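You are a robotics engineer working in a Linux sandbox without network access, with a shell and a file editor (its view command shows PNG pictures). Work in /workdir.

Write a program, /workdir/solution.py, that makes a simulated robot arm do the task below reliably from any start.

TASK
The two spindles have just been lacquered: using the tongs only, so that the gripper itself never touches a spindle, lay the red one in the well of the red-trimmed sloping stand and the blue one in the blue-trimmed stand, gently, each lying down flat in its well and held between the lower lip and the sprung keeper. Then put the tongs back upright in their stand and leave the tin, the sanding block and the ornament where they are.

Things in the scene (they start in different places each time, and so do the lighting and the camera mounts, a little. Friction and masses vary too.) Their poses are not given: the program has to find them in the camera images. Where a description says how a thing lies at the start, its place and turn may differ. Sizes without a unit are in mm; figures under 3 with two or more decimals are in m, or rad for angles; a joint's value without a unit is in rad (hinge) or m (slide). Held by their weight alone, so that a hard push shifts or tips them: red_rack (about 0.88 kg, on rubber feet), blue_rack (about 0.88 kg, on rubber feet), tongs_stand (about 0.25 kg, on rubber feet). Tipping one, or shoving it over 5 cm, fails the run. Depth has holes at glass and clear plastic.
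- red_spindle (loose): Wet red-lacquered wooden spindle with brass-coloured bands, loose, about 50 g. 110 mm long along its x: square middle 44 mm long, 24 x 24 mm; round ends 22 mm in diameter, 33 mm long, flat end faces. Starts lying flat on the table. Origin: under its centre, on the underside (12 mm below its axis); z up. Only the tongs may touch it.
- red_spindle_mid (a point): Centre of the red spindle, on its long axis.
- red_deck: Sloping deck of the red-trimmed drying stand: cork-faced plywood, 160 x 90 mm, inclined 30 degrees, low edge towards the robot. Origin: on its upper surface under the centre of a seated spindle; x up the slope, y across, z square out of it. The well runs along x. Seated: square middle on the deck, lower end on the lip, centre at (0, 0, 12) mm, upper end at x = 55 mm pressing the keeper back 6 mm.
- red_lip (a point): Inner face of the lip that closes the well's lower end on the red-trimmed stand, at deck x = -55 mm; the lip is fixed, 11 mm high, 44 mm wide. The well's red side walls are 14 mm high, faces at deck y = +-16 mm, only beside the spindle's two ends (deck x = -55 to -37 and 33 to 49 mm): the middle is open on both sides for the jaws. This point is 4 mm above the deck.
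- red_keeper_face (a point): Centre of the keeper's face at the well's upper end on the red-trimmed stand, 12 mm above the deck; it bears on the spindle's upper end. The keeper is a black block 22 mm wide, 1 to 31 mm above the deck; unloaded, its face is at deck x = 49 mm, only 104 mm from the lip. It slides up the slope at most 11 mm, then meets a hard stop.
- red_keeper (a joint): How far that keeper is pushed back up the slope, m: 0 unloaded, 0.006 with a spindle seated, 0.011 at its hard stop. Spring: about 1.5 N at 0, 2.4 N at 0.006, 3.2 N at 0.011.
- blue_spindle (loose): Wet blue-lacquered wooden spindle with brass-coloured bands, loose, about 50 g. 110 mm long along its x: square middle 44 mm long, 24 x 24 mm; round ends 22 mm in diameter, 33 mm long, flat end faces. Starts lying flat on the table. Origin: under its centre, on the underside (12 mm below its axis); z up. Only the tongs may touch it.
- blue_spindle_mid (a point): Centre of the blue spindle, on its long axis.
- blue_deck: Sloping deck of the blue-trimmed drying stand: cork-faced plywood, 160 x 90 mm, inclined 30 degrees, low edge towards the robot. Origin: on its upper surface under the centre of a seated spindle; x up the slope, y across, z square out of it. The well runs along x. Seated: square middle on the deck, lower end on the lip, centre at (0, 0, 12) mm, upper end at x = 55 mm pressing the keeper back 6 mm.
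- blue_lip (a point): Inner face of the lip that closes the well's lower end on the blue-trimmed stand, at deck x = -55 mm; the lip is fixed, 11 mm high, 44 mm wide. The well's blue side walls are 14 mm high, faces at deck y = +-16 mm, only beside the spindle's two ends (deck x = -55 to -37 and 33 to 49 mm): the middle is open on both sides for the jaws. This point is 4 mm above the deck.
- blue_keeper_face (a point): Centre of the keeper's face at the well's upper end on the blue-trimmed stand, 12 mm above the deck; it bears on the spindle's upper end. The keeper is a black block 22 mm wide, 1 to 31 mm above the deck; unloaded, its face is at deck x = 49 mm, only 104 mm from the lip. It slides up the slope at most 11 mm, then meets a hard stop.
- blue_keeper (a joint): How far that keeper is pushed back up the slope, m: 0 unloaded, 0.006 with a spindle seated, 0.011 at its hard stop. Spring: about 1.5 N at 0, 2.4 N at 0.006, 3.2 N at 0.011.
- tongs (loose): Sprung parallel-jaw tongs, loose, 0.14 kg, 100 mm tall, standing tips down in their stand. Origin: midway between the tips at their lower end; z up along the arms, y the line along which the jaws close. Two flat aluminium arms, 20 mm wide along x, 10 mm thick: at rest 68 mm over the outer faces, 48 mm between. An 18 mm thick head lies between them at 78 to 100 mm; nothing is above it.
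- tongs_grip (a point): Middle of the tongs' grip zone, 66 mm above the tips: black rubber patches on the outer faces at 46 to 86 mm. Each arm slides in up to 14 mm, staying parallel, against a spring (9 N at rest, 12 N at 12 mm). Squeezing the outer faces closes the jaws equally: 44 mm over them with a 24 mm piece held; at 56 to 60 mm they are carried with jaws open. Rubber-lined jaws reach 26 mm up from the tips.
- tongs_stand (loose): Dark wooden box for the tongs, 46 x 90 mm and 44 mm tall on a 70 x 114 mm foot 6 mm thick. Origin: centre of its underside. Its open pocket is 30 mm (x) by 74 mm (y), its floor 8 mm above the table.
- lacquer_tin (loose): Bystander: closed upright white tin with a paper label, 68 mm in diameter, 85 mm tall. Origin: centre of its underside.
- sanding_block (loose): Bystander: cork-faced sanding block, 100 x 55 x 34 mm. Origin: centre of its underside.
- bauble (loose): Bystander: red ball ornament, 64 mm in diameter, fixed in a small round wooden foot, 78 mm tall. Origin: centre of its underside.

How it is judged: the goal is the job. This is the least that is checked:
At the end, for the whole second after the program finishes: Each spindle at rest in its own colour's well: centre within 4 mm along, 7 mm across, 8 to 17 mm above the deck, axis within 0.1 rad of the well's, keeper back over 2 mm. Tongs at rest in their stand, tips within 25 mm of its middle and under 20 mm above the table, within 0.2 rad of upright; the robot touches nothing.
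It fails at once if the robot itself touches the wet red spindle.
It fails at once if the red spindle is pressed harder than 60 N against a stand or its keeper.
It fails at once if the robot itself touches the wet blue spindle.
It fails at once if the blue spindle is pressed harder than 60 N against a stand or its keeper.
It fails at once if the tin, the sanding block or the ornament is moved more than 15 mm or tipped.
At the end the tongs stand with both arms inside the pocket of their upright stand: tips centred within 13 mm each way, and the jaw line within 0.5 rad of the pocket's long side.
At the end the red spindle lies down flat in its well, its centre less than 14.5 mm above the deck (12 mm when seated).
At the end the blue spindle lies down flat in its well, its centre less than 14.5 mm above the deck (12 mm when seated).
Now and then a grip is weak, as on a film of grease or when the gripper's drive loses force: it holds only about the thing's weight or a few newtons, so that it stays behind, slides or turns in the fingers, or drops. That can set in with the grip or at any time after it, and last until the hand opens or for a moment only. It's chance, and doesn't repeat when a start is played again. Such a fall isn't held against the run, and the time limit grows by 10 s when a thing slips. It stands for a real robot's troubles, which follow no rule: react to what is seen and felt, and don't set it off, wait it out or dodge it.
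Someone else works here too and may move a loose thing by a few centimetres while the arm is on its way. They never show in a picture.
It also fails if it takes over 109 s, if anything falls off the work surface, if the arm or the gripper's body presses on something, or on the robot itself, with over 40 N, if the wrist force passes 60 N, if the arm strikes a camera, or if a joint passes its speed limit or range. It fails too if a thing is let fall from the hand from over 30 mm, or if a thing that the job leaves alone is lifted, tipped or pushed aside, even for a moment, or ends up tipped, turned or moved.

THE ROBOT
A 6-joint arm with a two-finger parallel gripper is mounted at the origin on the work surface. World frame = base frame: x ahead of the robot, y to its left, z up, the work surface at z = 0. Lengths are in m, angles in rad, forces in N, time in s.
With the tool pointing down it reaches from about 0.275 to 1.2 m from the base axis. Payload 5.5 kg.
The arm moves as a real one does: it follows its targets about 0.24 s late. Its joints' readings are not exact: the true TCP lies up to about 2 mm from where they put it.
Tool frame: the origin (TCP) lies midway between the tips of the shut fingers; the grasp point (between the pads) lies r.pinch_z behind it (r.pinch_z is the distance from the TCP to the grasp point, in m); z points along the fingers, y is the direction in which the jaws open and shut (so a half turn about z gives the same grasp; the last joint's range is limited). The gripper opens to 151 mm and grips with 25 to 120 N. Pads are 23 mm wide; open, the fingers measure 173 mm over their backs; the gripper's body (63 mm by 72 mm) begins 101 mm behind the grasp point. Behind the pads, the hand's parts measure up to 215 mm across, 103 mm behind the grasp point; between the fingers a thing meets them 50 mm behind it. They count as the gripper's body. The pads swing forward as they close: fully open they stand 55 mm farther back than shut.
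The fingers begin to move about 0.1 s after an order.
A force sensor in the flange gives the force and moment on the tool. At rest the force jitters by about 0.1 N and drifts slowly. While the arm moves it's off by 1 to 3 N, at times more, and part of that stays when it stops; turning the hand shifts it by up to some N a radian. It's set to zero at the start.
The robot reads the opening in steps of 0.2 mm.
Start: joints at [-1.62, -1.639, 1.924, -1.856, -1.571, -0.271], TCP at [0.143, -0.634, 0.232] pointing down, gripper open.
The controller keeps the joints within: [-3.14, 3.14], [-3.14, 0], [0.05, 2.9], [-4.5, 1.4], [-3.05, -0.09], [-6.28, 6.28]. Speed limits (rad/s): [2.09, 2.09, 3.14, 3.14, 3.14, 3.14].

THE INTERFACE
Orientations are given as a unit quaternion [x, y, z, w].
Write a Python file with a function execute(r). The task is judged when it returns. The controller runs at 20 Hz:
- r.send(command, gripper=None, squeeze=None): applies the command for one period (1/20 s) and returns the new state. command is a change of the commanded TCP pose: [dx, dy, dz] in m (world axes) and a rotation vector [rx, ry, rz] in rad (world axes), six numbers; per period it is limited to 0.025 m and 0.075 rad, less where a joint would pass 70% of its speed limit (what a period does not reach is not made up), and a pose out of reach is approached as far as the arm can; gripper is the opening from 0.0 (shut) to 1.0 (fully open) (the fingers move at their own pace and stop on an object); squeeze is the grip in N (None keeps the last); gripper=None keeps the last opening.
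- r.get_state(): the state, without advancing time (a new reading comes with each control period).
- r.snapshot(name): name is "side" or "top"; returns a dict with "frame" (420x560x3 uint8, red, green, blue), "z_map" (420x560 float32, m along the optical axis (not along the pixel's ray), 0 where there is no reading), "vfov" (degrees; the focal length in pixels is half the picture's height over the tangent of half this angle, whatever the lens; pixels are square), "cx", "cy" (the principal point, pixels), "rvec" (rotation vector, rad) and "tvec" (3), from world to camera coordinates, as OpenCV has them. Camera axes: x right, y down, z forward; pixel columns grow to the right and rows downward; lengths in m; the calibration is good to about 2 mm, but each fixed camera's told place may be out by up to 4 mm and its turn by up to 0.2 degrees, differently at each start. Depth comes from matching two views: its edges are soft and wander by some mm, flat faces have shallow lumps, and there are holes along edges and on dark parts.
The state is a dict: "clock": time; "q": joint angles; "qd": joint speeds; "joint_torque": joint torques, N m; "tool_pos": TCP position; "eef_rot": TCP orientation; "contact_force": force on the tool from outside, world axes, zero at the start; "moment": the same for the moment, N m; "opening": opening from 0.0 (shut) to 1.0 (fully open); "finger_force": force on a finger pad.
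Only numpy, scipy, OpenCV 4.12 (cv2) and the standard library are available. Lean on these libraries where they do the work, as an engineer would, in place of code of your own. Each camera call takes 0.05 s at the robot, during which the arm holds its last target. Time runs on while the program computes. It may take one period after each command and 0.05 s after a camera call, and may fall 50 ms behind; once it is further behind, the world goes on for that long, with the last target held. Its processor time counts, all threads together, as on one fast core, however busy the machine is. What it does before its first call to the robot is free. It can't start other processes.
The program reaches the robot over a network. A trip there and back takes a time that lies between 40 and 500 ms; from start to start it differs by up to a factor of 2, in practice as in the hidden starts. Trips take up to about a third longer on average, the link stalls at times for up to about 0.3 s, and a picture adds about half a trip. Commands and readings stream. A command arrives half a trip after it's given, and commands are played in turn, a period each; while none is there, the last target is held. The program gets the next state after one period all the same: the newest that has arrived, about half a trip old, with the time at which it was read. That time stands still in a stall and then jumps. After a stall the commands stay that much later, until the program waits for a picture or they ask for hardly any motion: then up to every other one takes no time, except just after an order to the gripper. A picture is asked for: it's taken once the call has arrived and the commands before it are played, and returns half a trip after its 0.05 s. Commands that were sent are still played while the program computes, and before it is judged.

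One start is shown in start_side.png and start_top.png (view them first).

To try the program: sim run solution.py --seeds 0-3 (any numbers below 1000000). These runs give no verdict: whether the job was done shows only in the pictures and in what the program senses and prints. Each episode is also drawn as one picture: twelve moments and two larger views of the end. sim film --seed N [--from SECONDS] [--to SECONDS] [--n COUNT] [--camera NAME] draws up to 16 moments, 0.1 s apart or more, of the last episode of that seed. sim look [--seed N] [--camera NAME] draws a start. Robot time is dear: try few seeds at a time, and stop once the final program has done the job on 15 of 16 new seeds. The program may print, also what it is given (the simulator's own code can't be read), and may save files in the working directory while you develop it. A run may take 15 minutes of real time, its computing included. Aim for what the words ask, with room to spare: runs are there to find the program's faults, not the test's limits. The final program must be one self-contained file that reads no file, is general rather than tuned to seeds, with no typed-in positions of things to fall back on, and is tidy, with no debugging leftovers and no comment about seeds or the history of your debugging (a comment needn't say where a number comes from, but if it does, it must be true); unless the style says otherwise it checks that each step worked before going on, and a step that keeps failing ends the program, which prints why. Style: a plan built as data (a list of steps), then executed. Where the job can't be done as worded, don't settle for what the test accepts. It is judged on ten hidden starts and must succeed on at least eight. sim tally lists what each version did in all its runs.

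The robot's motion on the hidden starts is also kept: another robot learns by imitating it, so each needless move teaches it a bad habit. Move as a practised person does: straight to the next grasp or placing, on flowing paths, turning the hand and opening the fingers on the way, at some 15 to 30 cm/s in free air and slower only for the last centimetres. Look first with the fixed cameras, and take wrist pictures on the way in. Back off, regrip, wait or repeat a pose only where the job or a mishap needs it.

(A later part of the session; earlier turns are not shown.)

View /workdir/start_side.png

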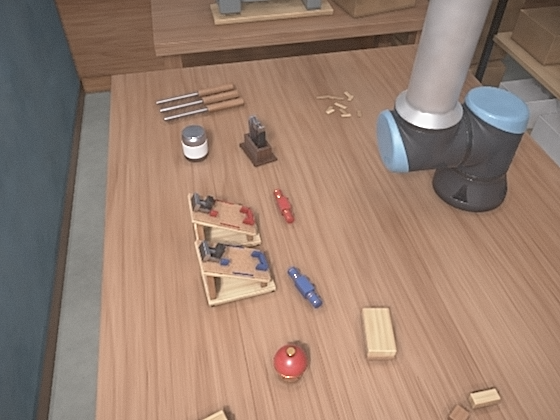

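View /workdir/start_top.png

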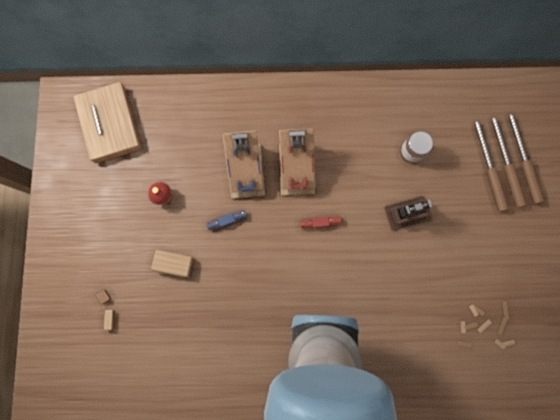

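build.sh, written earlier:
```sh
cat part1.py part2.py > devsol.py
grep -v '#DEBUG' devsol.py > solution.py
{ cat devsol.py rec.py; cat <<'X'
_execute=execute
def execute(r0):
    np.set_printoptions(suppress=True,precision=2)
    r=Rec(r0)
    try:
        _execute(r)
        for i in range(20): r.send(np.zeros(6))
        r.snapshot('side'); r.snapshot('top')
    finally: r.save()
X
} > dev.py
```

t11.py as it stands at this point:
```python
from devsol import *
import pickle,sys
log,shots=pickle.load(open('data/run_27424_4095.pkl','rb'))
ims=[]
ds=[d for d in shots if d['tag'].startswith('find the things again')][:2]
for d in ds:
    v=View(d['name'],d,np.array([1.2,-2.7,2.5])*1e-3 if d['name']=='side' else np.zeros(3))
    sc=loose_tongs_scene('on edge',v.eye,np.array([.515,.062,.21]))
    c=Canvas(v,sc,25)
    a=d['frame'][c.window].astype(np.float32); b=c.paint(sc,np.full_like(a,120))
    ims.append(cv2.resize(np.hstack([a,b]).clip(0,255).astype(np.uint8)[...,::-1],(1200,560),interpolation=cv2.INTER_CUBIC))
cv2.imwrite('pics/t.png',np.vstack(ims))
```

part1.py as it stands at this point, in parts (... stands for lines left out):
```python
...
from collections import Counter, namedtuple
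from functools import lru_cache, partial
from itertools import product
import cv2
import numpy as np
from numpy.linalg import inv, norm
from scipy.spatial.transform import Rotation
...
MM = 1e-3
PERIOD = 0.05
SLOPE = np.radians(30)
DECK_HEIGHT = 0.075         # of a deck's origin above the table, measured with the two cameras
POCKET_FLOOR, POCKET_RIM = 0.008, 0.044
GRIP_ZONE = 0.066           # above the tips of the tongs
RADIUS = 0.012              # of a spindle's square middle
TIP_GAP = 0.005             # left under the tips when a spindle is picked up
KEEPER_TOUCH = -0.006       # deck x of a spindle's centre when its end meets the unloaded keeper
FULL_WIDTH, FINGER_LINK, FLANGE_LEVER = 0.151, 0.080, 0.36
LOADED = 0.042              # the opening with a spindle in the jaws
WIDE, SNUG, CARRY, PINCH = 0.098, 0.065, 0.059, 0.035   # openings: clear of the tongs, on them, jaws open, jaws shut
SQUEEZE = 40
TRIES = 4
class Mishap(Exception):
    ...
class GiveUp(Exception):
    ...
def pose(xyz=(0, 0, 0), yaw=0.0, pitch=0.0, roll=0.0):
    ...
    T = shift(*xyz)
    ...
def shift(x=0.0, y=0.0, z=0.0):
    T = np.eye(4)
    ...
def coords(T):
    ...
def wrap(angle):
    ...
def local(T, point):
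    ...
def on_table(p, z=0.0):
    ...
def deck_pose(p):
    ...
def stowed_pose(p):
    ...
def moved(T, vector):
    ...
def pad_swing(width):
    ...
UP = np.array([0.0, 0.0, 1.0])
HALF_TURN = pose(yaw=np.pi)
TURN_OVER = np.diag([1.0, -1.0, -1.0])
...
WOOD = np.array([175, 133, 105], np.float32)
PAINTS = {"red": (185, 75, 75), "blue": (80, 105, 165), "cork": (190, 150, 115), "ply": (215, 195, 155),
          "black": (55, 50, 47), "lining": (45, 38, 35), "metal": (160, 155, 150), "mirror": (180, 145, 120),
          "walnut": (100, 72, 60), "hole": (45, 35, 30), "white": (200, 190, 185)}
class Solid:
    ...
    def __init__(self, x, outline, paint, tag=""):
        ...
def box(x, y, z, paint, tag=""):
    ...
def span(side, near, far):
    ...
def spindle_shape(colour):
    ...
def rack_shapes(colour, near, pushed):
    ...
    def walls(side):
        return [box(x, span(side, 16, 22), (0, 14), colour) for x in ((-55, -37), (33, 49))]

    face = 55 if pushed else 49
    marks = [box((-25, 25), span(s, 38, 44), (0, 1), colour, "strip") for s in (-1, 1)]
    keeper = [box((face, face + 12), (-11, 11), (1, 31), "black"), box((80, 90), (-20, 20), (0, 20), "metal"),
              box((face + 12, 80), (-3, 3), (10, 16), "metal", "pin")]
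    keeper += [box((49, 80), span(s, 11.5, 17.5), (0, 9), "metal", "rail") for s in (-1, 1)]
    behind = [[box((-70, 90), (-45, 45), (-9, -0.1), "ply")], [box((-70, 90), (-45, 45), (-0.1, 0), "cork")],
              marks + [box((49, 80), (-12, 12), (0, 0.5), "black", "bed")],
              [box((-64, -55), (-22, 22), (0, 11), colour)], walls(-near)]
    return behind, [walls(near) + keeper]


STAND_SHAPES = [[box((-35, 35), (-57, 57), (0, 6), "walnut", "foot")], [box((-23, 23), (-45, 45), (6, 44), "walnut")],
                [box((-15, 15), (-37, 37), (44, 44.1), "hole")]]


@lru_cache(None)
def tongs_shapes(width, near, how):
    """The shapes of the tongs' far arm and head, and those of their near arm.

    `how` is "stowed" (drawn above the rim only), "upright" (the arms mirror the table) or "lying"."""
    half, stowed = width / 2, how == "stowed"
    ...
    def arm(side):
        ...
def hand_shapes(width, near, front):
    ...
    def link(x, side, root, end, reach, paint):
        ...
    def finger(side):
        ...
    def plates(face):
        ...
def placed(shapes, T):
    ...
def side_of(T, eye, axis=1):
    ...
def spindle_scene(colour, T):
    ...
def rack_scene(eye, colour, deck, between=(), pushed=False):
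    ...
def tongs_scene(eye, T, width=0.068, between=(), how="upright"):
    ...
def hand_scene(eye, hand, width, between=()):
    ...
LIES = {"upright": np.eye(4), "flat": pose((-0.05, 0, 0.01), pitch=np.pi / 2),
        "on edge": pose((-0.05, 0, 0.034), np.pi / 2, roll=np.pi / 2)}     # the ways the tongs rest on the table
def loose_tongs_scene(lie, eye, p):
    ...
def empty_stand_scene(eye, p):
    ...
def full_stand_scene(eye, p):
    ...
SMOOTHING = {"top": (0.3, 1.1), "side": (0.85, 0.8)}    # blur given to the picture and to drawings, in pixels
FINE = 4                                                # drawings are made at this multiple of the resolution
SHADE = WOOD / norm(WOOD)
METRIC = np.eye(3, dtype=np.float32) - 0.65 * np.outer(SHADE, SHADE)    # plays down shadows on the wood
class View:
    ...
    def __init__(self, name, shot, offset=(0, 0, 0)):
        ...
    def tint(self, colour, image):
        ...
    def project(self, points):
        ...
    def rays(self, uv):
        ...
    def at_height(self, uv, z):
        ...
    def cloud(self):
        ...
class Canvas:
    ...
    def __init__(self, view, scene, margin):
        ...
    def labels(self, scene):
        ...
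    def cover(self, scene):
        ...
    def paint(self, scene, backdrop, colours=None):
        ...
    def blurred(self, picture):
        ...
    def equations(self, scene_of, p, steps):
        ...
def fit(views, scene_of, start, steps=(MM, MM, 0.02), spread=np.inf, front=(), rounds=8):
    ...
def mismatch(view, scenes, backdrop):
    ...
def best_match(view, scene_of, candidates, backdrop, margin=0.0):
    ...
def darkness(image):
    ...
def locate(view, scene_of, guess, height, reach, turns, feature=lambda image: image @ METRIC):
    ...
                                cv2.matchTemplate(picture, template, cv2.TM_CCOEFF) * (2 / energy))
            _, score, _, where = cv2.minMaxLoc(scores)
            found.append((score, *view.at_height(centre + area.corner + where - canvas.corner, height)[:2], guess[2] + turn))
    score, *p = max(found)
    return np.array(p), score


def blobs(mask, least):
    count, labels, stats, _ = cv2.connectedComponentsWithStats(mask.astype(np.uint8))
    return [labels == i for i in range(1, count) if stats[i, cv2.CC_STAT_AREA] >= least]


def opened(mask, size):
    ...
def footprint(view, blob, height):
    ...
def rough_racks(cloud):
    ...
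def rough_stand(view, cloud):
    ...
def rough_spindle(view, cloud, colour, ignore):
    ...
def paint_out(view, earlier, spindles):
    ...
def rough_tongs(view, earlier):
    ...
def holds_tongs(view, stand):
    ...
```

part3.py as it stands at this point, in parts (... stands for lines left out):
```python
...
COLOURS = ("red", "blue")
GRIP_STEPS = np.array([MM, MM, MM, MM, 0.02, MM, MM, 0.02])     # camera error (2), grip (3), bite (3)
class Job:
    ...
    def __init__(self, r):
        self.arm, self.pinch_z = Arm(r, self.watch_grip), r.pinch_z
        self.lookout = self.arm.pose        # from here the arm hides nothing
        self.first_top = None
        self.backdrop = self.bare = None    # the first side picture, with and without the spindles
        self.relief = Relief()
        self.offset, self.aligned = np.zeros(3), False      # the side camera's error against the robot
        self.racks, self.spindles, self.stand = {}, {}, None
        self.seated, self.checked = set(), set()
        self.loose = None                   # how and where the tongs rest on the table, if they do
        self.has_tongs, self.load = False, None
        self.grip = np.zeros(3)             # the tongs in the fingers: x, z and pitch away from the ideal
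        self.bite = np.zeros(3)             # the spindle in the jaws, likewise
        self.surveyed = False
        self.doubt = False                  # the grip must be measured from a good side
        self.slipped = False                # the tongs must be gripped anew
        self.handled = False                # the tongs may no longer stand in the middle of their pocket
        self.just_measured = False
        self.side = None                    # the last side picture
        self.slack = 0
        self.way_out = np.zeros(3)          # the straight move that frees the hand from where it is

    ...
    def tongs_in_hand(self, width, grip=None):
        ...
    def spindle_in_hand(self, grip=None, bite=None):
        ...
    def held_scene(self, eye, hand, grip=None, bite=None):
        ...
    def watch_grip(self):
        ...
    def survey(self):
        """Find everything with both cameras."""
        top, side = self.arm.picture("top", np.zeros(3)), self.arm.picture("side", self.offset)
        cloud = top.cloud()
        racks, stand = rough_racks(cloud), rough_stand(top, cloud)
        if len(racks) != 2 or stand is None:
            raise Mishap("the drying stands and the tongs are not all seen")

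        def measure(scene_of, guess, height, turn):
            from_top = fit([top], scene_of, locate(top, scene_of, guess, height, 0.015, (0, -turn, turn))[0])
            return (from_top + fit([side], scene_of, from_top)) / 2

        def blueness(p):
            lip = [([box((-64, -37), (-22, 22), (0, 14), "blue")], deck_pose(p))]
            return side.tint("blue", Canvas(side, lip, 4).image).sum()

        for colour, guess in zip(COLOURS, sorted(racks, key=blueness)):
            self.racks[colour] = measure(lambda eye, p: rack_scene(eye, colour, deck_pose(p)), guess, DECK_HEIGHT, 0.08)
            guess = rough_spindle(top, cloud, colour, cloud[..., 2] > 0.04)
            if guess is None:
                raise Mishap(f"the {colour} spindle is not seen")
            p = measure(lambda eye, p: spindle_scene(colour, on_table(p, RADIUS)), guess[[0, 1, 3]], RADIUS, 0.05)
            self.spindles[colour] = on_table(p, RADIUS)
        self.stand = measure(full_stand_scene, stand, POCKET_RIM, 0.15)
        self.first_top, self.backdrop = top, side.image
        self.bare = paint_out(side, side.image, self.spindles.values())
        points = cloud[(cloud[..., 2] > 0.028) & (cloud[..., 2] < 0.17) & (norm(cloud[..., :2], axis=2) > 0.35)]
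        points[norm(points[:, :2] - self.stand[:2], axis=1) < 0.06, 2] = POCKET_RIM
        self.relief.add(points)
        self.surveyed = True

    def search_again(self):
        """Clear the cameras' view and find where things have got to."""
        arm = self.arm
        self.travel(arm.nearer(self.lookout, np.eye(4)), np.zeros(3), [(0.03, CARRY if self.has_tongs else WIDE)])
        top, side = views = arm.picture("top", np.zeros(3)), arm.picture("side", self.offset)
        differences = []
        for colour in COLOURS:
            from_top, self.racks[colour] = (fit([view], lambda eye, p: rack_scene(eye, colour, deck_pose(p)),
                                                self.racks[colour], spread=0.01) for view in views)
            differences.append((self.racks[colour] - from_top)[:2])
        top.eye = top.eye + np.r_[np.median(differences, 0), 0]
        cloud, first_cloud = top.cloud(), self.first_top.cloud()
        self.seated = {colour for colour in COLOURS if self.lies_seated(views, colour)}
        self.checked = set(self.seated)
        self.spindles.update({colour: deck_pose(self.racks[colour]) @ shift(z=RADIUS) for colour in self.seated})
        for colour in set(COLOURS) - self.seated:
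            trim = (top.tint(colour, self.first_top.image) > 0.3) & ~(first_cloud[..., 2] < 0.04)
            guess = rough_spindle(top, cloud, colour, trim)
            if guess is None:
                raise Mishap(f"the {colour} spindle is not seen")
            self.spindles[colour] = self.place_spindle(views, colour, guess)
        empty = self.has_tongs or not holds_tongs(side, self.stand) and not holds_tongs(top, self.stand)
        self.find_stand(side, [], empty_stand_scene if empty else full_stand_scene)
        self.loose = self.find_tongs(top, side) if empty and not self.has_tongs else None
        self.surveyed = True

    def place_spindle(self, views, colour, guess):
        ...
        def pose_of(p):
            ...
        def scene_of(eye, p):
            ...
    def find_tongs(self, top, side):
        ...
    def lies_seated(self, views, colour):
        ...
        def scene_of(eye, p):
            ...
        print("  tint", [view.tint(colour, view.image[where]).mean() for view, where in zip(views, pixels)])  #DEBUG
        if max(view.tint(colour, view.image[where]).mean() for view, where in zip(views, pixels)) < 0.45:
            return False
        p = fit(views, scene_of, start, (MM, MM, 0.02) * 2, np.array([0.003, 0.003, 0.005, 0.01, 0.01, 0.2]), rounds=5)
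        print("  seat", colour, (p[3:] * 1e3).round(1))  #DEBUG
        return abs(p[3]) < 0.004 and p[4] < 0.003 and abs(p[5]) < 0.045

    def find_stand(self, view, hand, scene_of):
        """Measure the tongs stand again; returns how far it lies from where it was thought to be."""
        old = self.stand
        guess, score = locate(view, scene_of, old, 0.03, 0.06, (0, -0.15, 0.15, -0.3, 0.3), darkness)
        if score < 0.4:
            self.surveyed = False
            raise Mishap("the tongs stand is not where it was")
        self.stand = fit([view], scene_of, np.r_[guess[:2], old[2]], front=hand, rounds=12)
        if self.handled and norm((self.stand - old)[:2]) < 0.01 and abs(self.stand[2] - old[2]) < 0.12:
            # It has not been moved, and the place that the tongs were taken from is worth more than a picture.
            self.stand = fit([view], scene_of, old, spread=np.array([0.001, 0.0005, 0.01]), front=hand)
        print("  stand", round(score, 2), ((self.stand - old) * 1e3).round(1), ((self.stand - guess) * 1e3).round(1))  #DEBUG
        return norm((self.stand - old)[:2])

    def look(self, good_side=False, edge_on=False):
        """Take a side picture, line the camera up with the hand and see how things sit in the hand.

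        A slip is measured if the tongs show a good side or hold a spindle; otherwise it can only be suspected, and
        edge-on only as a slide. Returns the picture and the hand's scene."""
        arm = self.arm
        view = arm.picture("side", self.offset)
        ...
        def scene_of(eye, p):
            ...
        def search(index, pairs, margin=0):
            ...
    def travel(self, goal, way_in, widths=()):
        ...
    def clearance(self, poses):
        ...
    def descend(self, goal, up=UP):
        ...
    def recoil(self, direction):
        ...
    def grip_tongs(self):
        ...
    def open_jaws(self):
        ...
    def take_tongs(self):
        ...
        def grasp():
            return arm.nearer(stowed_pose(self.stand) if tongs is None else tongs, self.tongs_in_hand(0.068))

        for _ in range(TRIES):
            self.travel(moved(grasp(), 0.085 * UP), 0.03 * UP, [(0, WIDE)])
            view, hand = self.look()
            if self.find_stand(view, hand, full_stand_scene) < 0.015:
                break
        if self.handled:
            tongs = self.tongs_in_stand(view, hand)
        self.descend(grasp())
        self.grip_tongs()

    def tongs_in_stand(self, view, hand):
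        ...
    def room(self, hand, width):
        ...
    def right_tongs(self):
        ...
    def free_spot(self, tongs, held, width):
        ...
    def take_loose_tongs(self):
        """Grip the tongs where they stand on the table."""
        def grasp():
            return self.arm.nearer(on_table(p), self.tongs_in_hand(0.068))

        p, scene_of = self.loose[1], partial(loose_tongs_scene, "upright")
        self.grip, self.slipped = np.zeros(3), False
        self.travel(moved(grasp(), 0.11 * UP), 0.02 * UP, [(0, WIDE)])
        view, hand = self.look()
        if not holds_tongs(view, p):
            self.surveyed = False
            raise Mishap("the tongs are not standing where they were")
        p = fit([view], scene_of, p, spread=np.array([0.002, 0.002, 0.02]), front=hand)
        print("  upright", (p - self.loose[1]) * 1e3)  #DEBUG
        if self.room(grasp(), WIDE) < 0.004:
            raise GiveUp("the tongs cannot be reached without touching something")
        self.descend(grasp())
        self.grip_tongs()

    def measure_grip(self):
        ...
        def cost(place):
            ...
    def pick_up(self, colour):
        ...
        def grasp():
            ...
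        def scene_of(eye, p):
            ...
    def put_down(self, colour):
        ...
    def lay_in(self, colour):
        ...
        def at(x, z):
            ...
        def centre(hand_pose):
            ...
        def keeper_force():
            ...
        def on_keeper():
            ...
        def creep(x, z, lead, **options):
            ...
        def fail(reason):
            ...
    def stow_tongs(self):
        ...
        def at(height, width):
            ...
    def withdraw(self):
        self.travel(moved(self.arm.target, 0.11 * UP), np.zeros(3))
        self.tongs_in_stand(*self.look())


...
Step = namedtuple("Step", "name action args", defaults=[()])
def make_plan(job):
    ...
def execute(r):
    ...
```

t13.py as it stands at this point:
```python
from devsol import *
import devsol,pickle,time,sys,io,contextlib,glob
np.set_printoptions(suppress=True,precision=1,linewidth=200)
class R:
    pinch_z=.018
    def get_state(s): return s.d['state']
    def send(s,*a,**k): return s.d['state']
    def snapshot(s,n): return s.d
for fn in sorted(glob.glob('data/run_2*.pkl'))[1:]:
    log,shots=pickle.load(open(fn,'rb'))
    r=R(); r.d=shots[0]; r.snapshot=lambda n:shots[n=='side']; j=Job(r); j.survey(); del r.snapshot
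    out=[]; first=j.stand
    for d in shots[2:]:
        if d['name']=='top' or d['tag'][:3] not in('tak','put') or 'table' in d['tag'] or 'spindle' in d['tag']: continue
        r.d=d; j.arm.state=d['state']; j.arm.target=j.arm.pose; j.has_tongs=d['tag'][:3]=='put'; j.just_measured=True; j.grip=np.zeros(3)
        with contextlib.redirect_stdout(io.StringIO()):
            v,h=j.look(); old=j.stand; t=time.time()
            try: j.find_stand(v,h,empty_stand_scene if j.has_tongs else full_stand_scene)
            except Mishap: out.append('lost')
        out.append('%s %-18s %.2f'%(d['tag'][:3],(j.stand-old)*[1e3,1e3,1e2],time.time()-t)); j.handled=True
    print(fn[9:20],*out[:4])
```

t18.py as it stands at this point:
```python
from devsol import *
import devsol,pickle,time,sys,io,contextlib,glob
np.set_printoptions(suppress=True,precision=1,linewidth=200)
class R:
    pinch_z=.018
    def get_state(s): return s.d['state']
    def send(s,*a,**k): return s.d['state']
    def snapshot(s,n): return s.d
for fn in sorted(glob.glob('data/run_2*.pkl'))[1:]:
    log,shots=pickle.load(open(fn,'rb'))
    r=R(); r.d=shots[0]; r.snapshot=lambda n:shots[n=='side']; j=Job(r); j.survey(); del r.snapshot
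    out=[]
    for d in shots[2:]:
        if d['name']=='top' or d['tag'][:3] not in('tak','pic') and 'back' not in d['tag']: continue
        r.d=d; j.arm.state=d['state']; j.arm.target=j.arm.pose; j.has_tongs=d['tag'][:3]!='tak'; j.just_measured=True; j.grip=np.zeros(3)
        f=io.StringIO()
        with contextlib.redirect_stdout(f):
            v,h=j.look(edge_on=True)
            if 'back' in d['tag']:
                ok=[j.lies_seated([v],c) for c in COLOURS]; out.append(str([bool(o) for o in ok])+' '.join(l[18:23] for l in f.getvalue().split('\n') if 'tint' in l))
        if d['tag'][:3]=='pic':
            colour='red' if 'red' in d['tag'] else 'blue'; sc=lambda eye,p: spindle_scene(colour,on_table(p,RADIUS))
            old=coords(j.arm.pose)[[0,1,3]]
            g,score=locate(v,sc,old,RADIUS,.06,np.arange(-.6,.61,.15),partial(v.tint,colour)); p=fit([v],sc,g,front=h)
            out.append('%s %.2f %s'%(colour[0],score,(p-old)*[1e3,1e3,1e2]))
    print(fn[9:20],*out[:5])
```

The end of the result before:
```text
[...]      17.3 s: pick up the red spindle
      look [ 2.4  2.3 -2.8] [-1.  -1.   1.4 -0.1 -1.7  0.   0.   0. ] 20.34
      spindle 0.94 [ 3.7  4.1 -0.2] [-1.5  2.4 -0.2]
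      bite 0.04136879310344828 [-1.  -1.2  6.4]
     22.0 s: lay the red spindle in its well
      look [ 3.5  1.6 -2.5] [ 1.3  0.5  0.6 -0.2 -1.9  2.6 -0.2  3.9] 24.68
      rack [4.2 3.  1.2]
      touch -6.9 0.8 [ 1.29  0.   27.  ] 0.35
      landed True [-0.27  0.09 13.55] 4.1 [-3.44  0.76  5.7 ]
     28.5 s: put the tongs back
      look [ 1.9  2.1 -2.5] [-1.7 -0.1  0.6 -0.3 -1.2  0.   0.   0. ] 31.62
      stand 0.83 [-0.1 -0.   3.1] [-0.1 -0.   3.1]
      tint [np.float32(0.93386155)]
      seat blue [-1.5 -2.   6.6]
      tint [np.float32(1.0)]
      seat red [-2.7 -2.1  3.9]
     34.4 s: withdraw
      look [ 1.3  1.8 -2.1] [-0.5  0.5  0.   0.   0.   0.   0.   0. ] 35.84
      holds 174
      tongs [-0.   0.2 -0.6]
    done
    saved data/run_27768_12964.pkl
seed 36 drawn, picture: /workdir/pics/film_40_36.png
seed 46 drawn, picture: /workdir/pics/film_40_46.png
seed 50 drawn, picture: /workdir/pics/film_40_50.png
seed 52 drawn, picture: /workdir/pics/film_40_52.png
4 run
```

```bash
cd /workdir && cat > t11.py <<'E'
from devsol import *
import pickle,sys
log,shots=pickle.load(open('data/run_27783_12962.pkl','rb'))
class R:
    pinch_z=.018
    def get_state(s): return shots[0]['state']
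    def send(s,*a,**k): return shots[0]['state']
    def snapshot(s,n): return shots[n=='side']
j=Job(R()); j.survey(); print(j.stand)
ims=[]
for d in shots[1:]:
    if d['name']!='side' or d['tag'][:3] in('pic','lay'): continue
    v=View('side',d,np.array([1,.8,-1.1])*1e-3)
    u,w=v.project(np.r_[j.stand[:2],.05]).astype(int)
    a=cv2.resize(d['frame'][w-45:w+35,u-30:u+30][...,::-1],None,fx=5,fy=5,interpolation=cv2.INTER_CUBIC)
    T=on_table(j.stand+[.0013,.0061,-.017])
    for z,hx,hy in ((0,.035,.057),(.044,.023,.045)):
        pts=np.array([(T@[x*hx,y*hy,z,1])[:3] for x,y in((1,1),(1,-1),(-1,-1),(-1,1))])
        cv2.polylines(a,[((v.project(pts)-[u-30,w-45]+.5)*5).astype(np.int32)],True,(0,255,0),1)
    cv2.putText(a,'%.1f %.0f'%(d['state']['clock'],(d['state']['tool_pos'][1]-j.stand[1])*1e3),(5,20),0,.7,(0,0,255),2); ims.append(a)
while len(ims)%6: ims.append(ims[0]*0)
cv2.imwrite('pics/t.png',np.vstack([np.hstack(ims[i:i+6]) for i in range(0,len(ims),6)]))
E
OMP_NUM_THREADS=1 python3 t11.py
```

View /workdir/pics/t.png

```text
[ 0.4989361  -0.24867515 -0.0122099 ]
```

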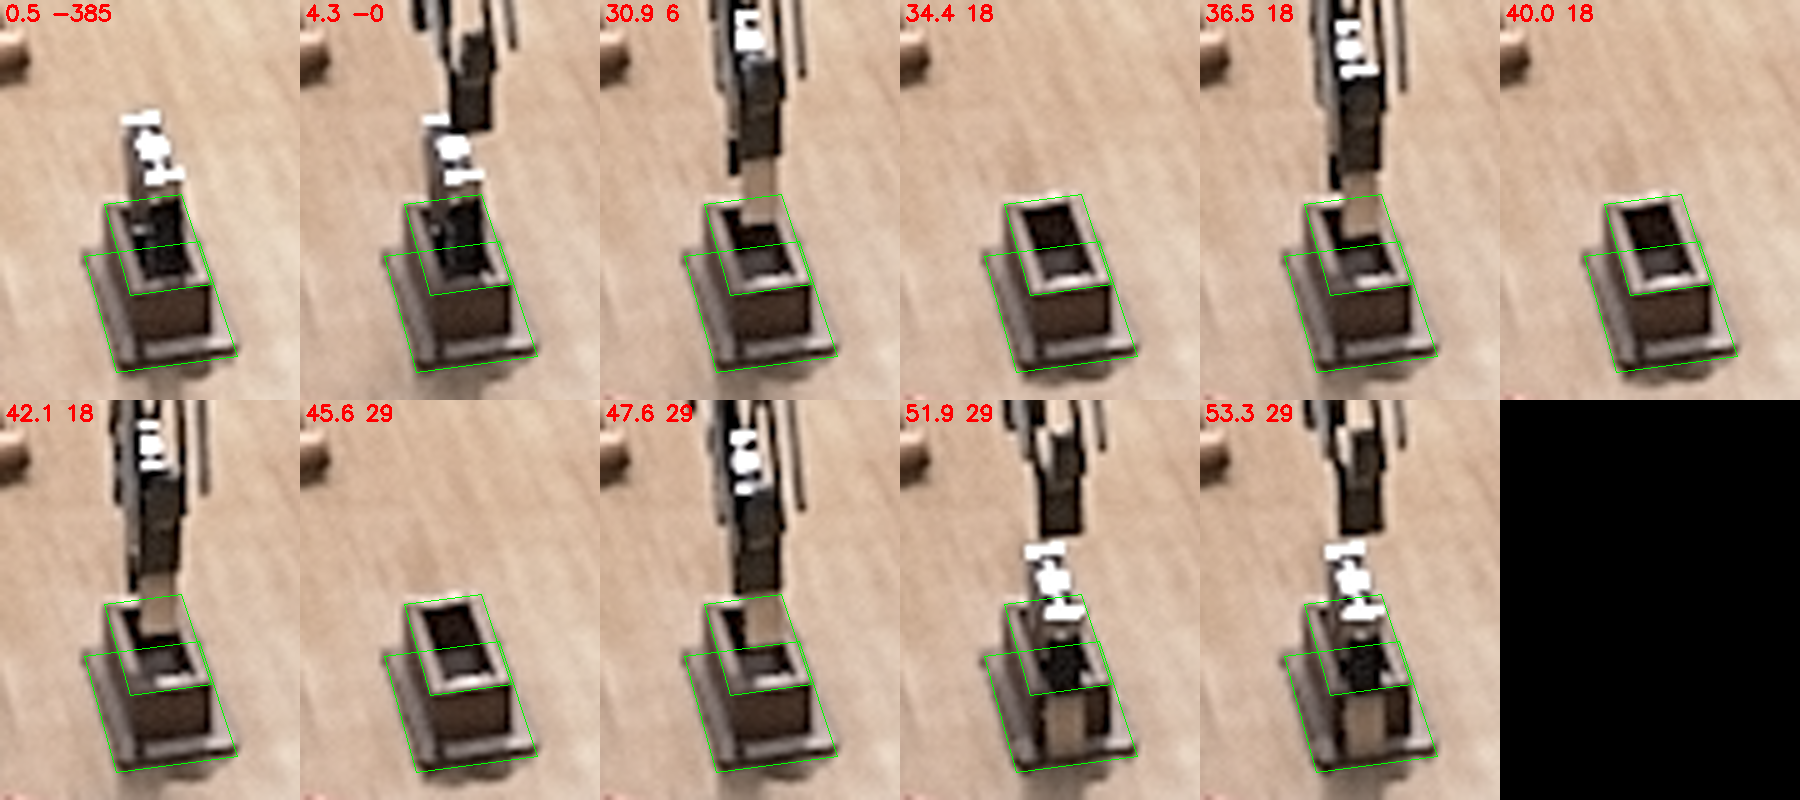

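```bash
cd /workdir && cat > t19.py <<'E'
from devsol import *
import devsol,pickle,glob
np.set_printoptions(suppress=True,precision=1,linewidth=200,floatmode='fixed')
class R:
    pinch_z=.018
    def get_state(s): return shots[0]['state']
    def send(s,*a,**k): return shots[0]['state']
    def snapshot(s,n): return shots[n=='side']
f0=devsol.fit; seen=set()
def f(*a,**k):
    p=f0(*a,**k); P.append(p); return p
devsol.fit=f
for fn in sorted(glob.glob('data/run_2*.pkl'))[1:]:
    log,shots=pickle.load(open(fn,'rb')); key=tuple(np.round(shots[0]['tvec'],5).ravel())
    if key in seen: continue
    seen.add(key); P=[]; j=Job(R()); j.survey(); P=np.array(P); d=(P[1::2]-P[::2])*[1e3,1e3,1e2]; m=np.median(d[:4],0)
    print(fn[9:14],m[:2],'|',*['%-14s'%(x-m)[:2] for x in d[:4]],'|',d[4]-m*[1,1,0])
E
OMP_NUM_THREADS=1 python3 t19.py
```

```text
24952 [2.4 6.5] | [-0.3  0.4]    [1.5 0.9]      [-0.4 -0.8]    [ 0.3 -0.4]    | [0.7 3.6 0.3]
24963 [ 2.6 -5.3] | [-0.2 -0.3]    [-0.9  0.5]    [ 0.2 -0.1]    [0.5 0.1]      | [-1.1 -0.8 -2.5]
24973 [-0.7  1.6] | [-0.7 -0.4]    [0.9 0.4]      [-0.5  1.0]    [ 0.5 -0.4]    | [-1.6 -2.9  1.2]
25155 [4.3 4.3] | [-0.4 -0.1]    [2.0 0.1]      [0.1 0.9]      [-0.1 -1.0]    | [ 1.0 -1.4 -2.0]
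25156 [0.7 2.4] | [-0.3  0.0]    [ 0.3 -0.0]    [-0.4 -2.0]    [1.7 2.3]      | [-1.6  2.4 -2.5]
25159 [4.5 2.3] | [-0.3 -0.5]    [0.5 0.4]      [0.3 0.4]      [-1.5 -0.4]    | [-1.5 -1.8 -0.0]
25167 [2.2 1.3] | [-0.1 -0.1]    [ 0.1 -0.6]    [-0.9  0.1]    [0.7 0.1]      | [ 0.8 -2.1 -1.6]
25182 [-2.9 -3.2] | [-0.8  0.0]    [ 0.4 -0.0]    [-0.0 -1.3]    [0.0 0.0]      | [ 0.2 -1.8  0.3]
25190 [-1.7  7.1] | [-0.3  2.0]    [2.1 0.6]      [-0.9 -1.2]    [ 0.3 -0.6]    | [2.4 2.9 0.2]
26407 [-0.6  6.8] | [-0.6 -0.3]    [0.3 0.3]      [-0.2  0.3]    [ 0.2 -0.6]    | [ 1.1 -0.6 -1.0]
26408 [ 2.1 -1.6] | [0.6 0.3]      [-1.5 -0.3]    [-0.4  1.0]    [ 0.4 -0.4]    | [ 0.9 -2.2 -0.9]
26410 [-4.5 -1.9] | [ 0.0 -0.6]    [-0.2 -1.1]    [0.0 0.9]      [-0.0  0.6]    | [-0.7  0.7 -0.1]
26411 [ 7.1 -1.9] | [-0.8 -0.6]    [-0.0  0.6]    [ 0.0 -1.1]    [0.2 2.2]      | [ 0.1 -1.0 -0.3]
26521 [ 4.9 -0.8] | [ 0.0 -0.7]    [-4.0  0.2]    [-0.0 -0.2]    [1.5 0.3]      | [ 1.9 -3.8 -1.6]
26524 [ 4.4 -3.7] | [-0.3 -0.9]    [ 2.4 -0.5]    [-0.5  0.7]    [0.3 0.5]      | [-1.1 -2.1  0.2]
26540 [-1.4  1.0] | [-0.7 -0.1]    [ 1.5 -0.0]    [-0.8  0.0]    [0.7 0.1]      | [-2.3 -0.7  1.1]
26545 [ 4.8 -6.8] | [-0.3 -0.1]    [-0.7  0.2]    [ 0.3 -2.0]    [0.9 0.1]      | [-0.5 -4.0  0.0]
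27424 [-0.2  5.3] | [0.3 2.1]      [-2.0 -0.8]    [-0.3 -0.7]    [0.9 0.7]      | [ 0.3 -0.7  0.1]
27768 [ 0.8 -0.9] | [ 0.1 -1.0]    [-0.1  0.5]    [ 1.3 -0.3]    [-0.7  0.3]    | [-1.6 -2.1  0.2]
27769 [0.9 2.4] | [ 0.3 -0.8]    [-1.8  1.4]    [ 0.7 -1.5]    [-0.3  0.8]    | [-0.2 -2.3 -0.3]
27771 [4.1 8.1] | [-1.3 -0.4]    [ 0.9 -0.2]    [-0.9  0.2]    [1.1 0.6]      | [-0.2 -1.5 -0.5]
27783 [2.0 3.8] | [-1.4 -2.2]    [ 0.1 -0.3]    [-0.0  0.3]    [0.0 0.4]      | [-1.9 -0.4 -2.5]
```

```bash
cd /workdir && python3 - <<'E'
def edit(fn,pairs):
    s=open(fn).read()
    for a,b in pairs:
        assert s.count(a)==1,a
        s=s.replace(a,b)
    open(fn,'w').write(s)
edit('part1.py',[('''def blobs(mask, least):''','''def follow_stand(earlier, p, view):
    """Find the stand, seen at p in an earlier view, by its looks; returns its place, its way in pixels and the match."""
    patch, area = (Canvas(earlier, empty_stand_scene(earlier.eye, p), margin) for margin in (3, 28))
    outside_pocket = patch.cover([([box((-17, 17), (-39, 39), (44, 130), "hole")], on_table(p))])[..., 0] > 0.9
    scores = np.nan_to_num(cv2.matchTemplate(darkness(view.image[area.window]), darkness(patch.image),
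                                             cv2.TM_CCOEFF_NORMED, mask=outside_pocket.astype(np.uint8)), False, 0, 0, 0)
    _, score, _, where = cv2.minMaxLoc(cv2.resize(scores, None, fx=FINE, fy=FINE, interpolation=cv2.INTER_CUBIC))
    way = (np.array(where) + 0.5) / FINE - 0.5 + area.corner - patch.corner
    return np.r_[view.at_height(earlier.project(np.r_[p[:2], 0.03]) + way, 0.03)[:2], p[2]], norm(way), score


def blobs(mask, least):''')])
s=open('part3.py').read()
a=s[s.index("    def find_stand"):s.index('        print("  stand"')]
edit('part3.py',[(a,'''    def find_stand(self, view, hand, scene_of):
        """Measure the tongs stand again; returns how far it lies from where it was thought to be."""
        old = self.stand
        self.stand, way, score = follow_stand(*self.stand_seen, view)
        guess = self.stand  #DEBUG
        if way > 2.5 or score < 0.7:
            guess, spread = self.stand, np.array([0.002, 0.001, 0.3])
            if score < 0.7:
                guess, score = locate(view, scene_of, old, 0.03, 0.06, np.arange(-0.6, 0.61, 0.15), darkness)
                spread = np.inf
            if score < 0.4:
                self.stand, self.surveyed = old, False
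                raise Mishap("the tongs stand is not where it was")
            self.stand = fit([view], scene_of, guess, spread=spread, front=hand, rounds=12)
            self.stand_seen = view, self.stand
'''),
('print("  stand", round(score, 2),','print("  stand", round(score, 2), round(way, 2),'),
('''        self.racks, self.spindles, self.stand = {}, {}, None
''','''        self.racks, self.spindles, self.stand = {}, {}, None
        self.stand_seen = None              # a side picture, and where the tongs stand is in it
'''),
('''        def measure(scene_of, guess, height, turn):
            from_top = fit([top], scene_of, locate(top, scene_of, guess, height, 0.015, (0, -turn, turn))[0])
            return (from_top + fit([side], scene_of, from_top)) / 2
''','''        differences = []

        def measure(scene_of, guess, height, turn):
            from_top = fit([top], scene_of, locate(top, scene_of, guess, height, 0.015, (0, -turn, turn))[0])
            differences.append(fit([side], scene_of, from_top) - from_top)
            return from_top + differences[-1] / 2
'''),
('''        self.first_top, self.backdrop = top, side.image
        self.bare = paint_out(side, side.image, self.spindles.values())
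''','''        self.stand_seen = side, self.stand + np.median(differences, 0) * (0.5, 0.5, 0)
        self.first_top, self.backdrop = top, side.image
        self.bare = paint_out(side, side.image, self.spindles.values())
'''),
])
E
sh build.sh
python3 - <<'E'
t=open('t13.py').read()
t=t.replace("not in('tak','put')","not in('tak','put','wit')").replace("with contextlib.redirect_stdout(io.StringIO()):","f=io.StringIO()\n        with contextlib.redirect_stdout(f):")
t=t.replace("out.append('%s %-18s %.2f'%(d['tag'][:3],(j.stand-old)*[1e3,1e3,1e2],time.time()-t)); j.handled=True",
"""sc=[l for l in f.getvalue().split('\\n') if 'stand' in l][0].split()[1:3]
        P=local(on_table(j.stand),v.cloud().reshape(-1,3)); P=P[(abs(P[:,0])<.03)&(abs(P[:,1])<.08)&(P[:,2]>.07)&(P[:,2]<.115)]
        out.append('%s %s %s %-12s'%(d['tag'][:3],*sc,(j.stand-old)[:2]*1e3)+('' if j.has_tongs else ' D%s'%(np.median(P,0)[:2]*1e3))); j.handled=True""").replace("*out[:4]","*out[:2],*out[-1:]").replace("[1:]:\n    log","[9:]:\n    log")
open('t13.py','w').write(t)
E
OMP_NUM_THREADS=1 python3 t13.py 2>&1 | grep -v Warn
```

```text
25190_10385 tak 0.99 0.18 [-3.5 -4. ]  D[-0.8  8.4] put 0.99 0.18 [-0.6 -2. ]  wit 0.99 0.18 [ 0. -0.]    D[0.4 9.7]
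26088_16122 tak 1.0 0.18 [ 1.7 -0.2]  D[ 2.5 -6.7] tak 1.0 0.18 [ 1.7 -0.2]  D[ 2.5 -6.7]
26092_16114 tak 0.99 0.18 [4.1 2.5]    D[ 1.4 12.2] tak 0.99 0.18 [4.1 2.5]    D[ 1.4 12.2]
26096_16118 tak 1.0 0.18 [1.8 5.3]    D[-3.4 13.3] tak 1.0 0.18 [1.8 5.3]    D[-3.4 13.3]
26129_16113 tak 0.96 0.4 [ 4.5 10.2]  D[-1.  -4.2] put 0.95 0.4 [ 0.3 -2.4]  wit 0.95 0.4 [0.  1.3]    D[1.2 1.3]
26298_20351 tak 1.0 0.18 [1.8 5.3]    D[-3.4 13.3] put 0.99 0.18 [-1.2 -0.5]  wit 1.0 0.18 [0.9 0.6]    D[-2.9  7.1]
26299_20339 tak 0.99 0.18 [-3.5 -3.9]  D[1.9 7.1] put 0.99 0.18 [-0.4 -2.5]  wit 1.0 0.18 [0.6 2.2]    D[ 1.1 10.4]
26312_20343 tak 0.99 0.18 [4.2 2.5]    D[4.7 7.7] put 0.99 0.18 [-1.6 -3. ]  wit 0.99 0.18 [0.5 0.9]    D[ 3.3 11.8]
26320_20341 tak 1.0 0.18 [1.8 0.2]    D[ 2.5 -6.8] tak 1.0 0.18 [1.8 0.2]    D[ 2.5 -6.8]
26407_25478 tak 0.99 0.18 [ 2.2 -0.7]  D[ 2.4 11.2] put 0.98 0.18 [-1.  -1.6]  wit 0.98 0.18 [ 0.1 -0. ]  D[ 7.1 -0.3]
26408_25479 tak 1.0 0.18 [-1.1  3.8]  D[4.7 7.4] put 1.0 0.18 [-0.3 -2.4]  wit 1.0 0.18 [-0.1  1.3]  D[7.1 4.2]
26410_25477 tak 0.99 0.18 [1.6 2.9]    D[ 4.  11.8] put 0.99 0.18 [-0.1 -0.5]  wit 1.0 0.18 [0.1 0.3]    D[5.1 2.4]
26411_25480 tak 0.98 0.18 [2.7 4.4]    D[-3.8 -7.6] put 0.88 0.53 [0.9 0.5]    wit 0.88 0.4 [-0.4  1. ]  D[ -2.2 -10.1]
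26521_30375 tak 1.0 0.18 [1.8 8.8]    D[-3.9 -5.4] put 1.0 0.18 [-0.7 -1.8]  put 1.0 0.18 [-0.7 -1.8] 
26524_30377 tak 1.0 0.18 [2.1 1.1]    D[  2.6 -10.8] put 0.99 0.18 [-0.6 -2.6]  wit 1.0 0.18 [0.1 0.7]    D[ 0.4 -3.1]
26540_30371 tak 1.0 0.18 [ 3.4 -0.2]  D[ 4.  15.3] tak 1.0 0.4 [-0.5  1.9]  D[ 1.3 10.9] wit 0.99 0.64 [ 0.3 -2.4]  D[ 1.4 -6.9]
26545_30372 tak 1.0 0.18 [4.8 3.5]    D[-0.8  5.2] put 0.99 0.18 [-0.6 -0.8]  wit 1.0 0.18 [0.1 0.2]    D[-3.8 14. ]
27416_4097. tak 0.99 0.18 [1.8 8.7]    D[ -0.4 -14.4] put 1.0 0.18 [ 0.4 -0.5]  tak 1.0 0.18 [-0.2  0.2]  D[-2.8 -7.3]
27424_4095. tak 0.99 0.4 [ 1.2 -4.5]  D[-3.7 23.9] put 0.95 0.4 [-0.4 -0. ]  tak 0.99 0.18 [0.9 0.6]    D[  5.  -36.7]
27768_12964 tak 1.0 0.18 [3.3 6.9]    D[-3.6 -7.8] put 1.0 0.18 [-1.  -1.2]  wit 1.0 0.18 [0.1 0.6]    D[ 1.1 -1.7]
27769_12956 tak 1.0 0.18 [-0.7  2.8]  D[0.7 6.9] put 1.0 0.18 [-0.1 -1.8]  wit 1.0 0.18 [0.3 1. ]    D[ 1.7 17.9]
27771_12957 tak 1.0 0.18 [3.1 3.6]    D[-1.4 13.7] put 0.99 0.18 [ 0.1 -0.9]  wit 0.99 0.18 [0.1 0.2]    D[4.1 8.5]
27783_12962 tak 0.99 0.18 [2.3 5.6]    D[-0.7 15.7] put 0.99 0.18 [ 0.4 -0.1]  wit 0.9 0.4 [0.2 0.3]    D[ 3.2 42.1]
```

```bash
cd /workdir && python3 - <<'E'
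t=open('t13.py').read()
a=t[t.index("        P=local("):t.index("    print(fn")]
t=t.replace(a,"""        if not j.has_tongs:
            C=[(0,0),(0,.024),(0,-.024),(.034,0),(-.034,0)]; t=time.time()
            c=mismatch(v,[full_stand_scene(v.eye,np.r_[j.stand,x,y,0])+h for x,y in C],np.full_like(v.image,v.wood))
            p=fit([v],full_stand_scene,np.r_[j.stand,0,0,0],(MM,MM,.02)*2,np.array([0.001, 0.001, 0.01, 0.003, 0.01, 0.03]),h)
            out.append('%s %-28s %-14s'%(d['tag'][:3],(c[1:]-c[0]).round(),p[3:5]*1e3))
        j.handled=True
""").replace("*out[:2],*out[-1:]","*out[:1],*out[-2:]")
open('t20.py','w').write(t)
E
OMP_NUM_THREADS=1 python3 t20.py 2>&1 | grep -v Warn
```

```text
25190_10385 tak [ 59.  30. 236. 262.]        [ 1.4 -5.7]    wit [ 52.  67. 290. 313.]        [0.3 2. ]      wit [ 51.  70. 291. 313.]        [0.1 2.5]     
26088_16122 tak [107.  48. 194. 327.]        [-0.3  2.5]    tak [107.  48. 194. 327.]        [-0.3  2.5]   
26092_16114 tak [110.  75. 242. 414.]        [-0.1  0.5]    tak [110.  75. 242. 414.]        [-0.1  0.5]   
26096_16118 tak [ 71.  36. 339. 204.]        [ 0.5 -1.2]    tak [ 71.  36. 339. 204.]        [ 0.5 -1.2]   
26129_16113 tak [162.  88. 216. 336.]        [-0.2 -3.5]    wit [166.  68. 219. 360.]        [ 2.2 -1.4]    wit [168.  77. 217. 363.]        [ 2.6 -0.7]   
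26298_20351 tak [ 71.  36. 339. 204.]        [ 0.5 -1.2]    wit [ 75.  47. 339. 203.]        [-0.3  0.7]    wit [ 75.  49. 343. 203.]        [-0.5  0.7]   
26299_20339 tak [ 59.  31. 235. 260.]        [ 1.8 -5.6]    wit [ 45.  55. 274. 291.]        [0.1 0.4]      wit [ 39.  52. 274. 292.]        [-0.6  1.4]   
26312_20343 tak [120.  61. 236. 407.]        [-0.3 -2.2]    wit [112.  71. 244. 457.]        [ 0.7 -0.2]    wit [112.  71. 243. 457.]        [-0.2  0. ]   
26320_20341 tak [108.  49. 198. 328.]        [0.1 2.3]      tak [108.  49. 198. 328.]        [0.1 2.3]     
26407_25478 tak [ 48.  60. 271. 317.]        [-1.1  3.4]    wit [ 68.  60. 278. 332.]        [-0.7  0.1]    wit [ 68.  60. 278. 331.]        [-0.9  0.3]   
26408_25479 tak [155.   1.  62. 276.]        [ 0.4 -1.2]    wit [157. -10.  82. 315.]        [ 2.4 -2.2]    wit [156. -12.  80. 316.]        [ 2.1 -2.3]   
26410_25477 tak [ 91.  12. 248. 257.]        [-0.7 -1.2]    wit [ 78.   1. 246. 255.]        [-0.6 -4.4]    wit [ 79.   1. 248. 258.]        [-0.3 -4.7]   
26411_25480 tak [159. 180. 211. 309.]        [-0.4  3.4]    wit [181. 164. 219. 324.]        [ 1.5 -0.4]    wit [180. 171. 236. 339.]        [1.9 1.1]     
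26521_30375 tak [156.  41. 149. 228.]        [-1.2 -5.1]    tak [156.  41. 149. 228.]        [-1.2 -5.1]   
26524_30377 tak [148. -46. 145. 253.]        [-0.9 -5. ]    wit [156.  -3. 182. 361.]        [-0.6 -2.4]    wit [151.  -0. 180. 358.]        [ 0.3 -2.1]   
26540_30371 tak [ 76. -32. 189. 216.]        [ 0.1 -2.2]    wit [ 95. -53. 184. 223.]        [ 0.9 -8.5]    wit [ 93. -27. 199. 236.]        [ 1. -7.]     
26545_30372 tak [108.   9. 254. 195.]        [ 0.8 -7.1]    wit [114.  53. 316. 230.]        [ 1.3 -0.1]    wit [112.  48. 305. 218.]        [ 0.7 -0.3]   
27416_4097. tak [119. -18. 115. 201.]        [ 0.4 -8.1]    tak [119. -18. 115. 201.]        [ 0.4 -8.1]    tak [195.  84. 181. 250.]        [-1.4 -1.3]   
27424_4095. tak [ 77.  36. 295. 231.]        [-0.7  1.1]    tak [ 77.  36. 295. 231.]        [-0.7  1.1]    tak [ 57.  39. 212. 150.]        [1.2 2.4]     
27768_12964 tak [161.  47. 170. 232.]        [ 1.7 -0.8]    wit [153.  83. 215. 305.]        [0.7 1.1]      wit [155.  83. 216. 306.]        [0.2 0.8]     
27769_12956 tak [ 64.  44. 276. 239.]        [ 1.2 -1.9]    wit [ 62.  49. 291. 249.]        [1.  0.4]      wit [ 62.  48. 291. 248.]        [0.6 0.9]     
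27771_12957 tak [ 84. -10. 142. 285.]        [-0.3 -3.1]    wit [ 85.  10. 160. 301.]        [-0.3 -0.5]    wit [ 86.  11. 162. 302.]        [-0.2 -0.2]   
27783_12962 tak [ 98. -10. 134. 316.]        [-1.3 -4.3]    wit [-49.  61. 177. 368.]        [ 3.6 -5.6]    wit [-50.  58. 174. 366.]        [ 4.1 -6.7]
```

```bash
cd /workdir && python3 - <<'E'
def edit(fn,pairs):
    s=open(fn).read()
    for a,b in pairs:
        assert s.count(a)==1,a
        s=s.replace(a,b)
    open(fn,'w').write(s)
s=open('part1.py').read()
edit('part1.py',[(s[s.index("def follow_stand"):s.index("def blobs")],'''def follow(earlier, scene, view, height, changing=()):
    """Find what was at `scene` in an earlier view by its looks, leaving out the scene `changing`.

    Returns its x and y in the new view, its way in pixels and the match."""
    patch, area = Canvas(earlier, scene, 3), Canvas(earlier, scene, 28)
    mask = (patch.labels(changing)[::FINE, ::FINE] == 0).astype(np.uint8)
    scores = cv2.matchTemplate(view.image[area.window], patch.image, cv2.TM_CCOEFF_NORMED, mask=mask)
    _, score, _, where = cv2.minMaxLoc(cv2.resize(scores, None, fx=FINE, fy=FINE, interpolation=cv2.INTER_CUBIC))
    way = (np.array(where) + 0.5) / FINE - 0.5 + area.corner - patch.corner
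    centre = np.r_[scene[0][1][:2, 3], height]
    return view.at_height(earlier.project(centre) + way, height)[:2], norm(way), score


'''),
('''                [box((-15, 15), (-37, 37), (44, 44.1), "hole")]]
''','''                [box((-15, 15), (-37, 37), (44, 44.1), "hole")]]
OVER_POCKET = [box((-17, 17), (-39, 39), (44, 110), "hole")]
TONGS_TOP = [box((-10, 10), (-34, 34), (85, 108), "metal")]         # as they stand in the pocket
''')])
edit('part3.py',[('''        old = self.stand
        self.stand, way, score = follow_stand(*self.stand_seen, view)
''','''        old, (earlier, p) = self.stand, self.stand_seen
        xy, way, score = follow(earlier, placed(STAND_SHAPES, on_table(p)), view, 0.03, [(OVER_POCKET, on_table(p))])
        self.stand = np.r_[xy, p[2]]
'''),
('''        self.stand_seen = None              # a side picture, and where the tongs stand is in it
''','''        self.stand_seen = None              # a side picture, and where the tongs stand is in it
        self.tongs_seen = None              # likewise, with the tongs in their pocket
'''),
("        self.stand_seen = side, self.stand +","        self.stand_seen = self.tongs_seen = side, self.stand +"),
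('''        self.tongs_in_stand(*self.look())
''','''        view, hand = self.look()
        self.tongs_in_stand(view, hand)
        earlier, p = self.tongs_seen
        xy, _, score = follow(earlier, [(TONGS_TOP, on_table(p))], view, 0.1)
        print("  head", round(score, 2), (xy - self.stand[:2]) * 1e3)  #DEBUG
        if score > 0.6 and norm(xy - self.stand[:2]) > 0.016:
            raise GiveUp("the tongs do not stand in the middle of their pocket")
''')])
t=open('t13.py').read()
a=t[t.index("        P=local("):t.index("    print(fn")]
t=t.replace(a,"""        e,p=j.tongs_seen; xy,_,s2=follow(e,[(TONGS_TOP,on_table(p))],v,.1)
        out.append('%s %s %s %-12s'%(d['tag'][:3],*sc,(j.stand-old)[:2]*1e3)+('' if j.has_tongs else ' H%.2f %-12s'%(s2,(xy-j.stand[:2])*1e3))); j.handled=True
""")
open('t13.py','w').write(t)
E
sh build.sh; OMP_NUM_THREADS=1 python3 t13.py 2>&1 | grep -v Warn
```

```text
25190_10385 tak 0.99 0.18 [-3.5 -4. ]  H0.74 [ 37.  -18.5] put 0.99 0.18 [-0.3 -0.9]  wit 0.99 0.18 [ 0. -0.]    H0.90 [0.2 5.5]   
26088_16122 tak 1.0 0.18 [ 1.7 -0.2]  H0.77 [1.2 2. ]    tak 1.0 0.18 [ 1.7 -0.2]  H0.77 [1.2 2. ]   
26092_16114 tak 0.99 0.4 [3.9 1.4]    H0.70 [1.7 4.6]    tak 0.99 0.4 [3.9 1.4]    H0.70 [1.7 4.6]   
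26096_16118 tak 1.0 0.18 [1.8 5.3]    H0.68 [-53.3  23.1] tak 1.0 0.18 [1.8 5.3]    H0.68 [-53.3  23.1]
26129_16113 tak 0.94 0.73 [ 5.4 11.2]  H0.80 [-0.6  0.8]  put 0.95 0.73 [ 0.3 -2.4]  wit 0.94 0.64 [-0.2  0.1]  H0.95 [-1.1  2. ] 
26298_20351 tak 1.0 0.18 [1.8 5.3]    H0.68 [-53.3  23.1] put 0.99 0.18 [-1.2 -0.5]  wit 1.0 0.18 [0.9 0.6]    H0.91 [-0.8  2.8] 
26299_20339 tak 0.99 0.18 [-3.5 -3.9]  H0.74 [ 37.  -18.5] put 0.99 0.18 [-0.2 -1.3]  wit 1.0 0.18 [0.6 2.2]    H0.84 [-1.3  4.5] 
26312_20343 tak 0.99 0.4 [3.9 1.3]    H0.71 [2.1 3.3]    put 0.99 0.18 [-1.3 -1.9]  wit 0.99 0.4 [0.5 0.9]    H0.93 [1.7 4.5]   
26320_20341 tak 1.0 0.18 [1.8 0.2]    H0.77 [1.2 2. ]    tak 1.0 0.18 [1.8 0.2]    H0.77 [1.2 2. ]   
26407_25478 tak 1.0 0.18 [ 1.5 -0.6]  H0.72 [40.9  6.1]  put 0.87 0.4 [-0.4 -2.9]  wit 0.88 0.4 [ 0.1 -0. ]  H0.90 [0.2 0.9]   
26408_25479 tak 1.0 0.18 [-1.1  3.8]  H0.76 [-59.1  50.8] put 1.0 0.18 [-0.3 -2.4]  wit 1.0 0.18 [-0.1  1.3]  H0.96 [1.5 0.9]   
26410_25477 tak 0.99 0.18 [1.6 2.9]    H0.60 [1.1 2.4]    put 0.99 0.18 [-0.3 -1.6]  wit 0.99 0.18 [0.1 0.3]    H0.85 [ 0.9 -2.4] 
26411_25480 tak 0.98 0.18 [2.7 4.4]    H0.82 [-3.5  5.6]  put 0.92 0.53 [0.9 0.5]    wit 0.92 0.4 [-0.4  1. ]  H0.94 [-1.   1.5] 
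26521_30375 tak 0.99 0.18 [1.8 8.8]    H0.93 [0.8 0.2]    put 0.99 0.18 [-0.7 -1.8]  put 0.99 0.18 [-0.7 -1.8] 
26524_30377 tak 1.0 0.18 [1.9 0.1]    H0.69 [1.9 3. ]    put 0.97 0.18 [-0.6 -2.6]  wit 0.98 0.18 [-0.4  1.8]  H0.92 [0.3 5.4]   
26540_30371 tak 1.0 0.18 [ 3.4 -0.2]  H0.71 [-53.8  86.3] tak 1.0 0.18 [0.  0.6]    H0.69 [-52.1  94.9] wit 0.99 0.88 [-0.  0.]    H0.89 [0.9 1.1]   
26545_30372 tak 0.99 0.18 [4.8 3.5]    H0.67 [10.4 34.1]  put 0.98 0.18 [-0.6 -0.8]  wit 0.99 0.18 [0.1 0.2]    H0.98 [-1.   1.9] 
27416_4097. tak 0.99 0.18 [1.8 8.7]    H0.93 [ 1.4 -2.5]  put 0.99 0.18 [ 0.4 -0.5]  tak 0.99 0.18 [-0.2  0.2]  H0.90 [-1.2  3.4] 
27424_4095. tak 0.99 0.4 [ 0.5 -4.3]  H0.76 [53.4 41. ]  put 0.97 0.53 [ 0.1 -1.3]  tak 0.99 0.4 [1.6 0.4]    H0.75 [49.5 41.8] 
27768_12964 tak 1.0 0.18 [3.3 6.9]    H0.82 [2.  6.3]    put 1.0 0.18 [-0.3 -1.4]  wit 1.0 0.18 [0.8 0.5]    H0.98 [-0.6  4.2] 
27769_12956 tak 1.0 0.18 [-0.7  2.8]  H0.80 [59.6 41.5]  put 1.0 0.18 [-0.1 -1.8]  wit 1.0 0.18 [0.3 1. ]    H0.97 [1.5 6.1]   
27771_12957 tak 1.0 0.18 [2.8 2.4]    H0.69 [ 5.2 34.4]  put 0.99 0.18 [-0.3  0.5]  wit 1.0 0.18 [0.1 0.2]    H0.95 [1.9 5.8]   
27783_12962 tak 1.0 0.18 [2.3 5.6]    H0.72 [1.2 2.5]    put 0.99 0.18 [ 0.4 -0.1]  wit 0.96 0.4 [0.2 0.3]    H0.89 [ 6.2 36.2]
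```

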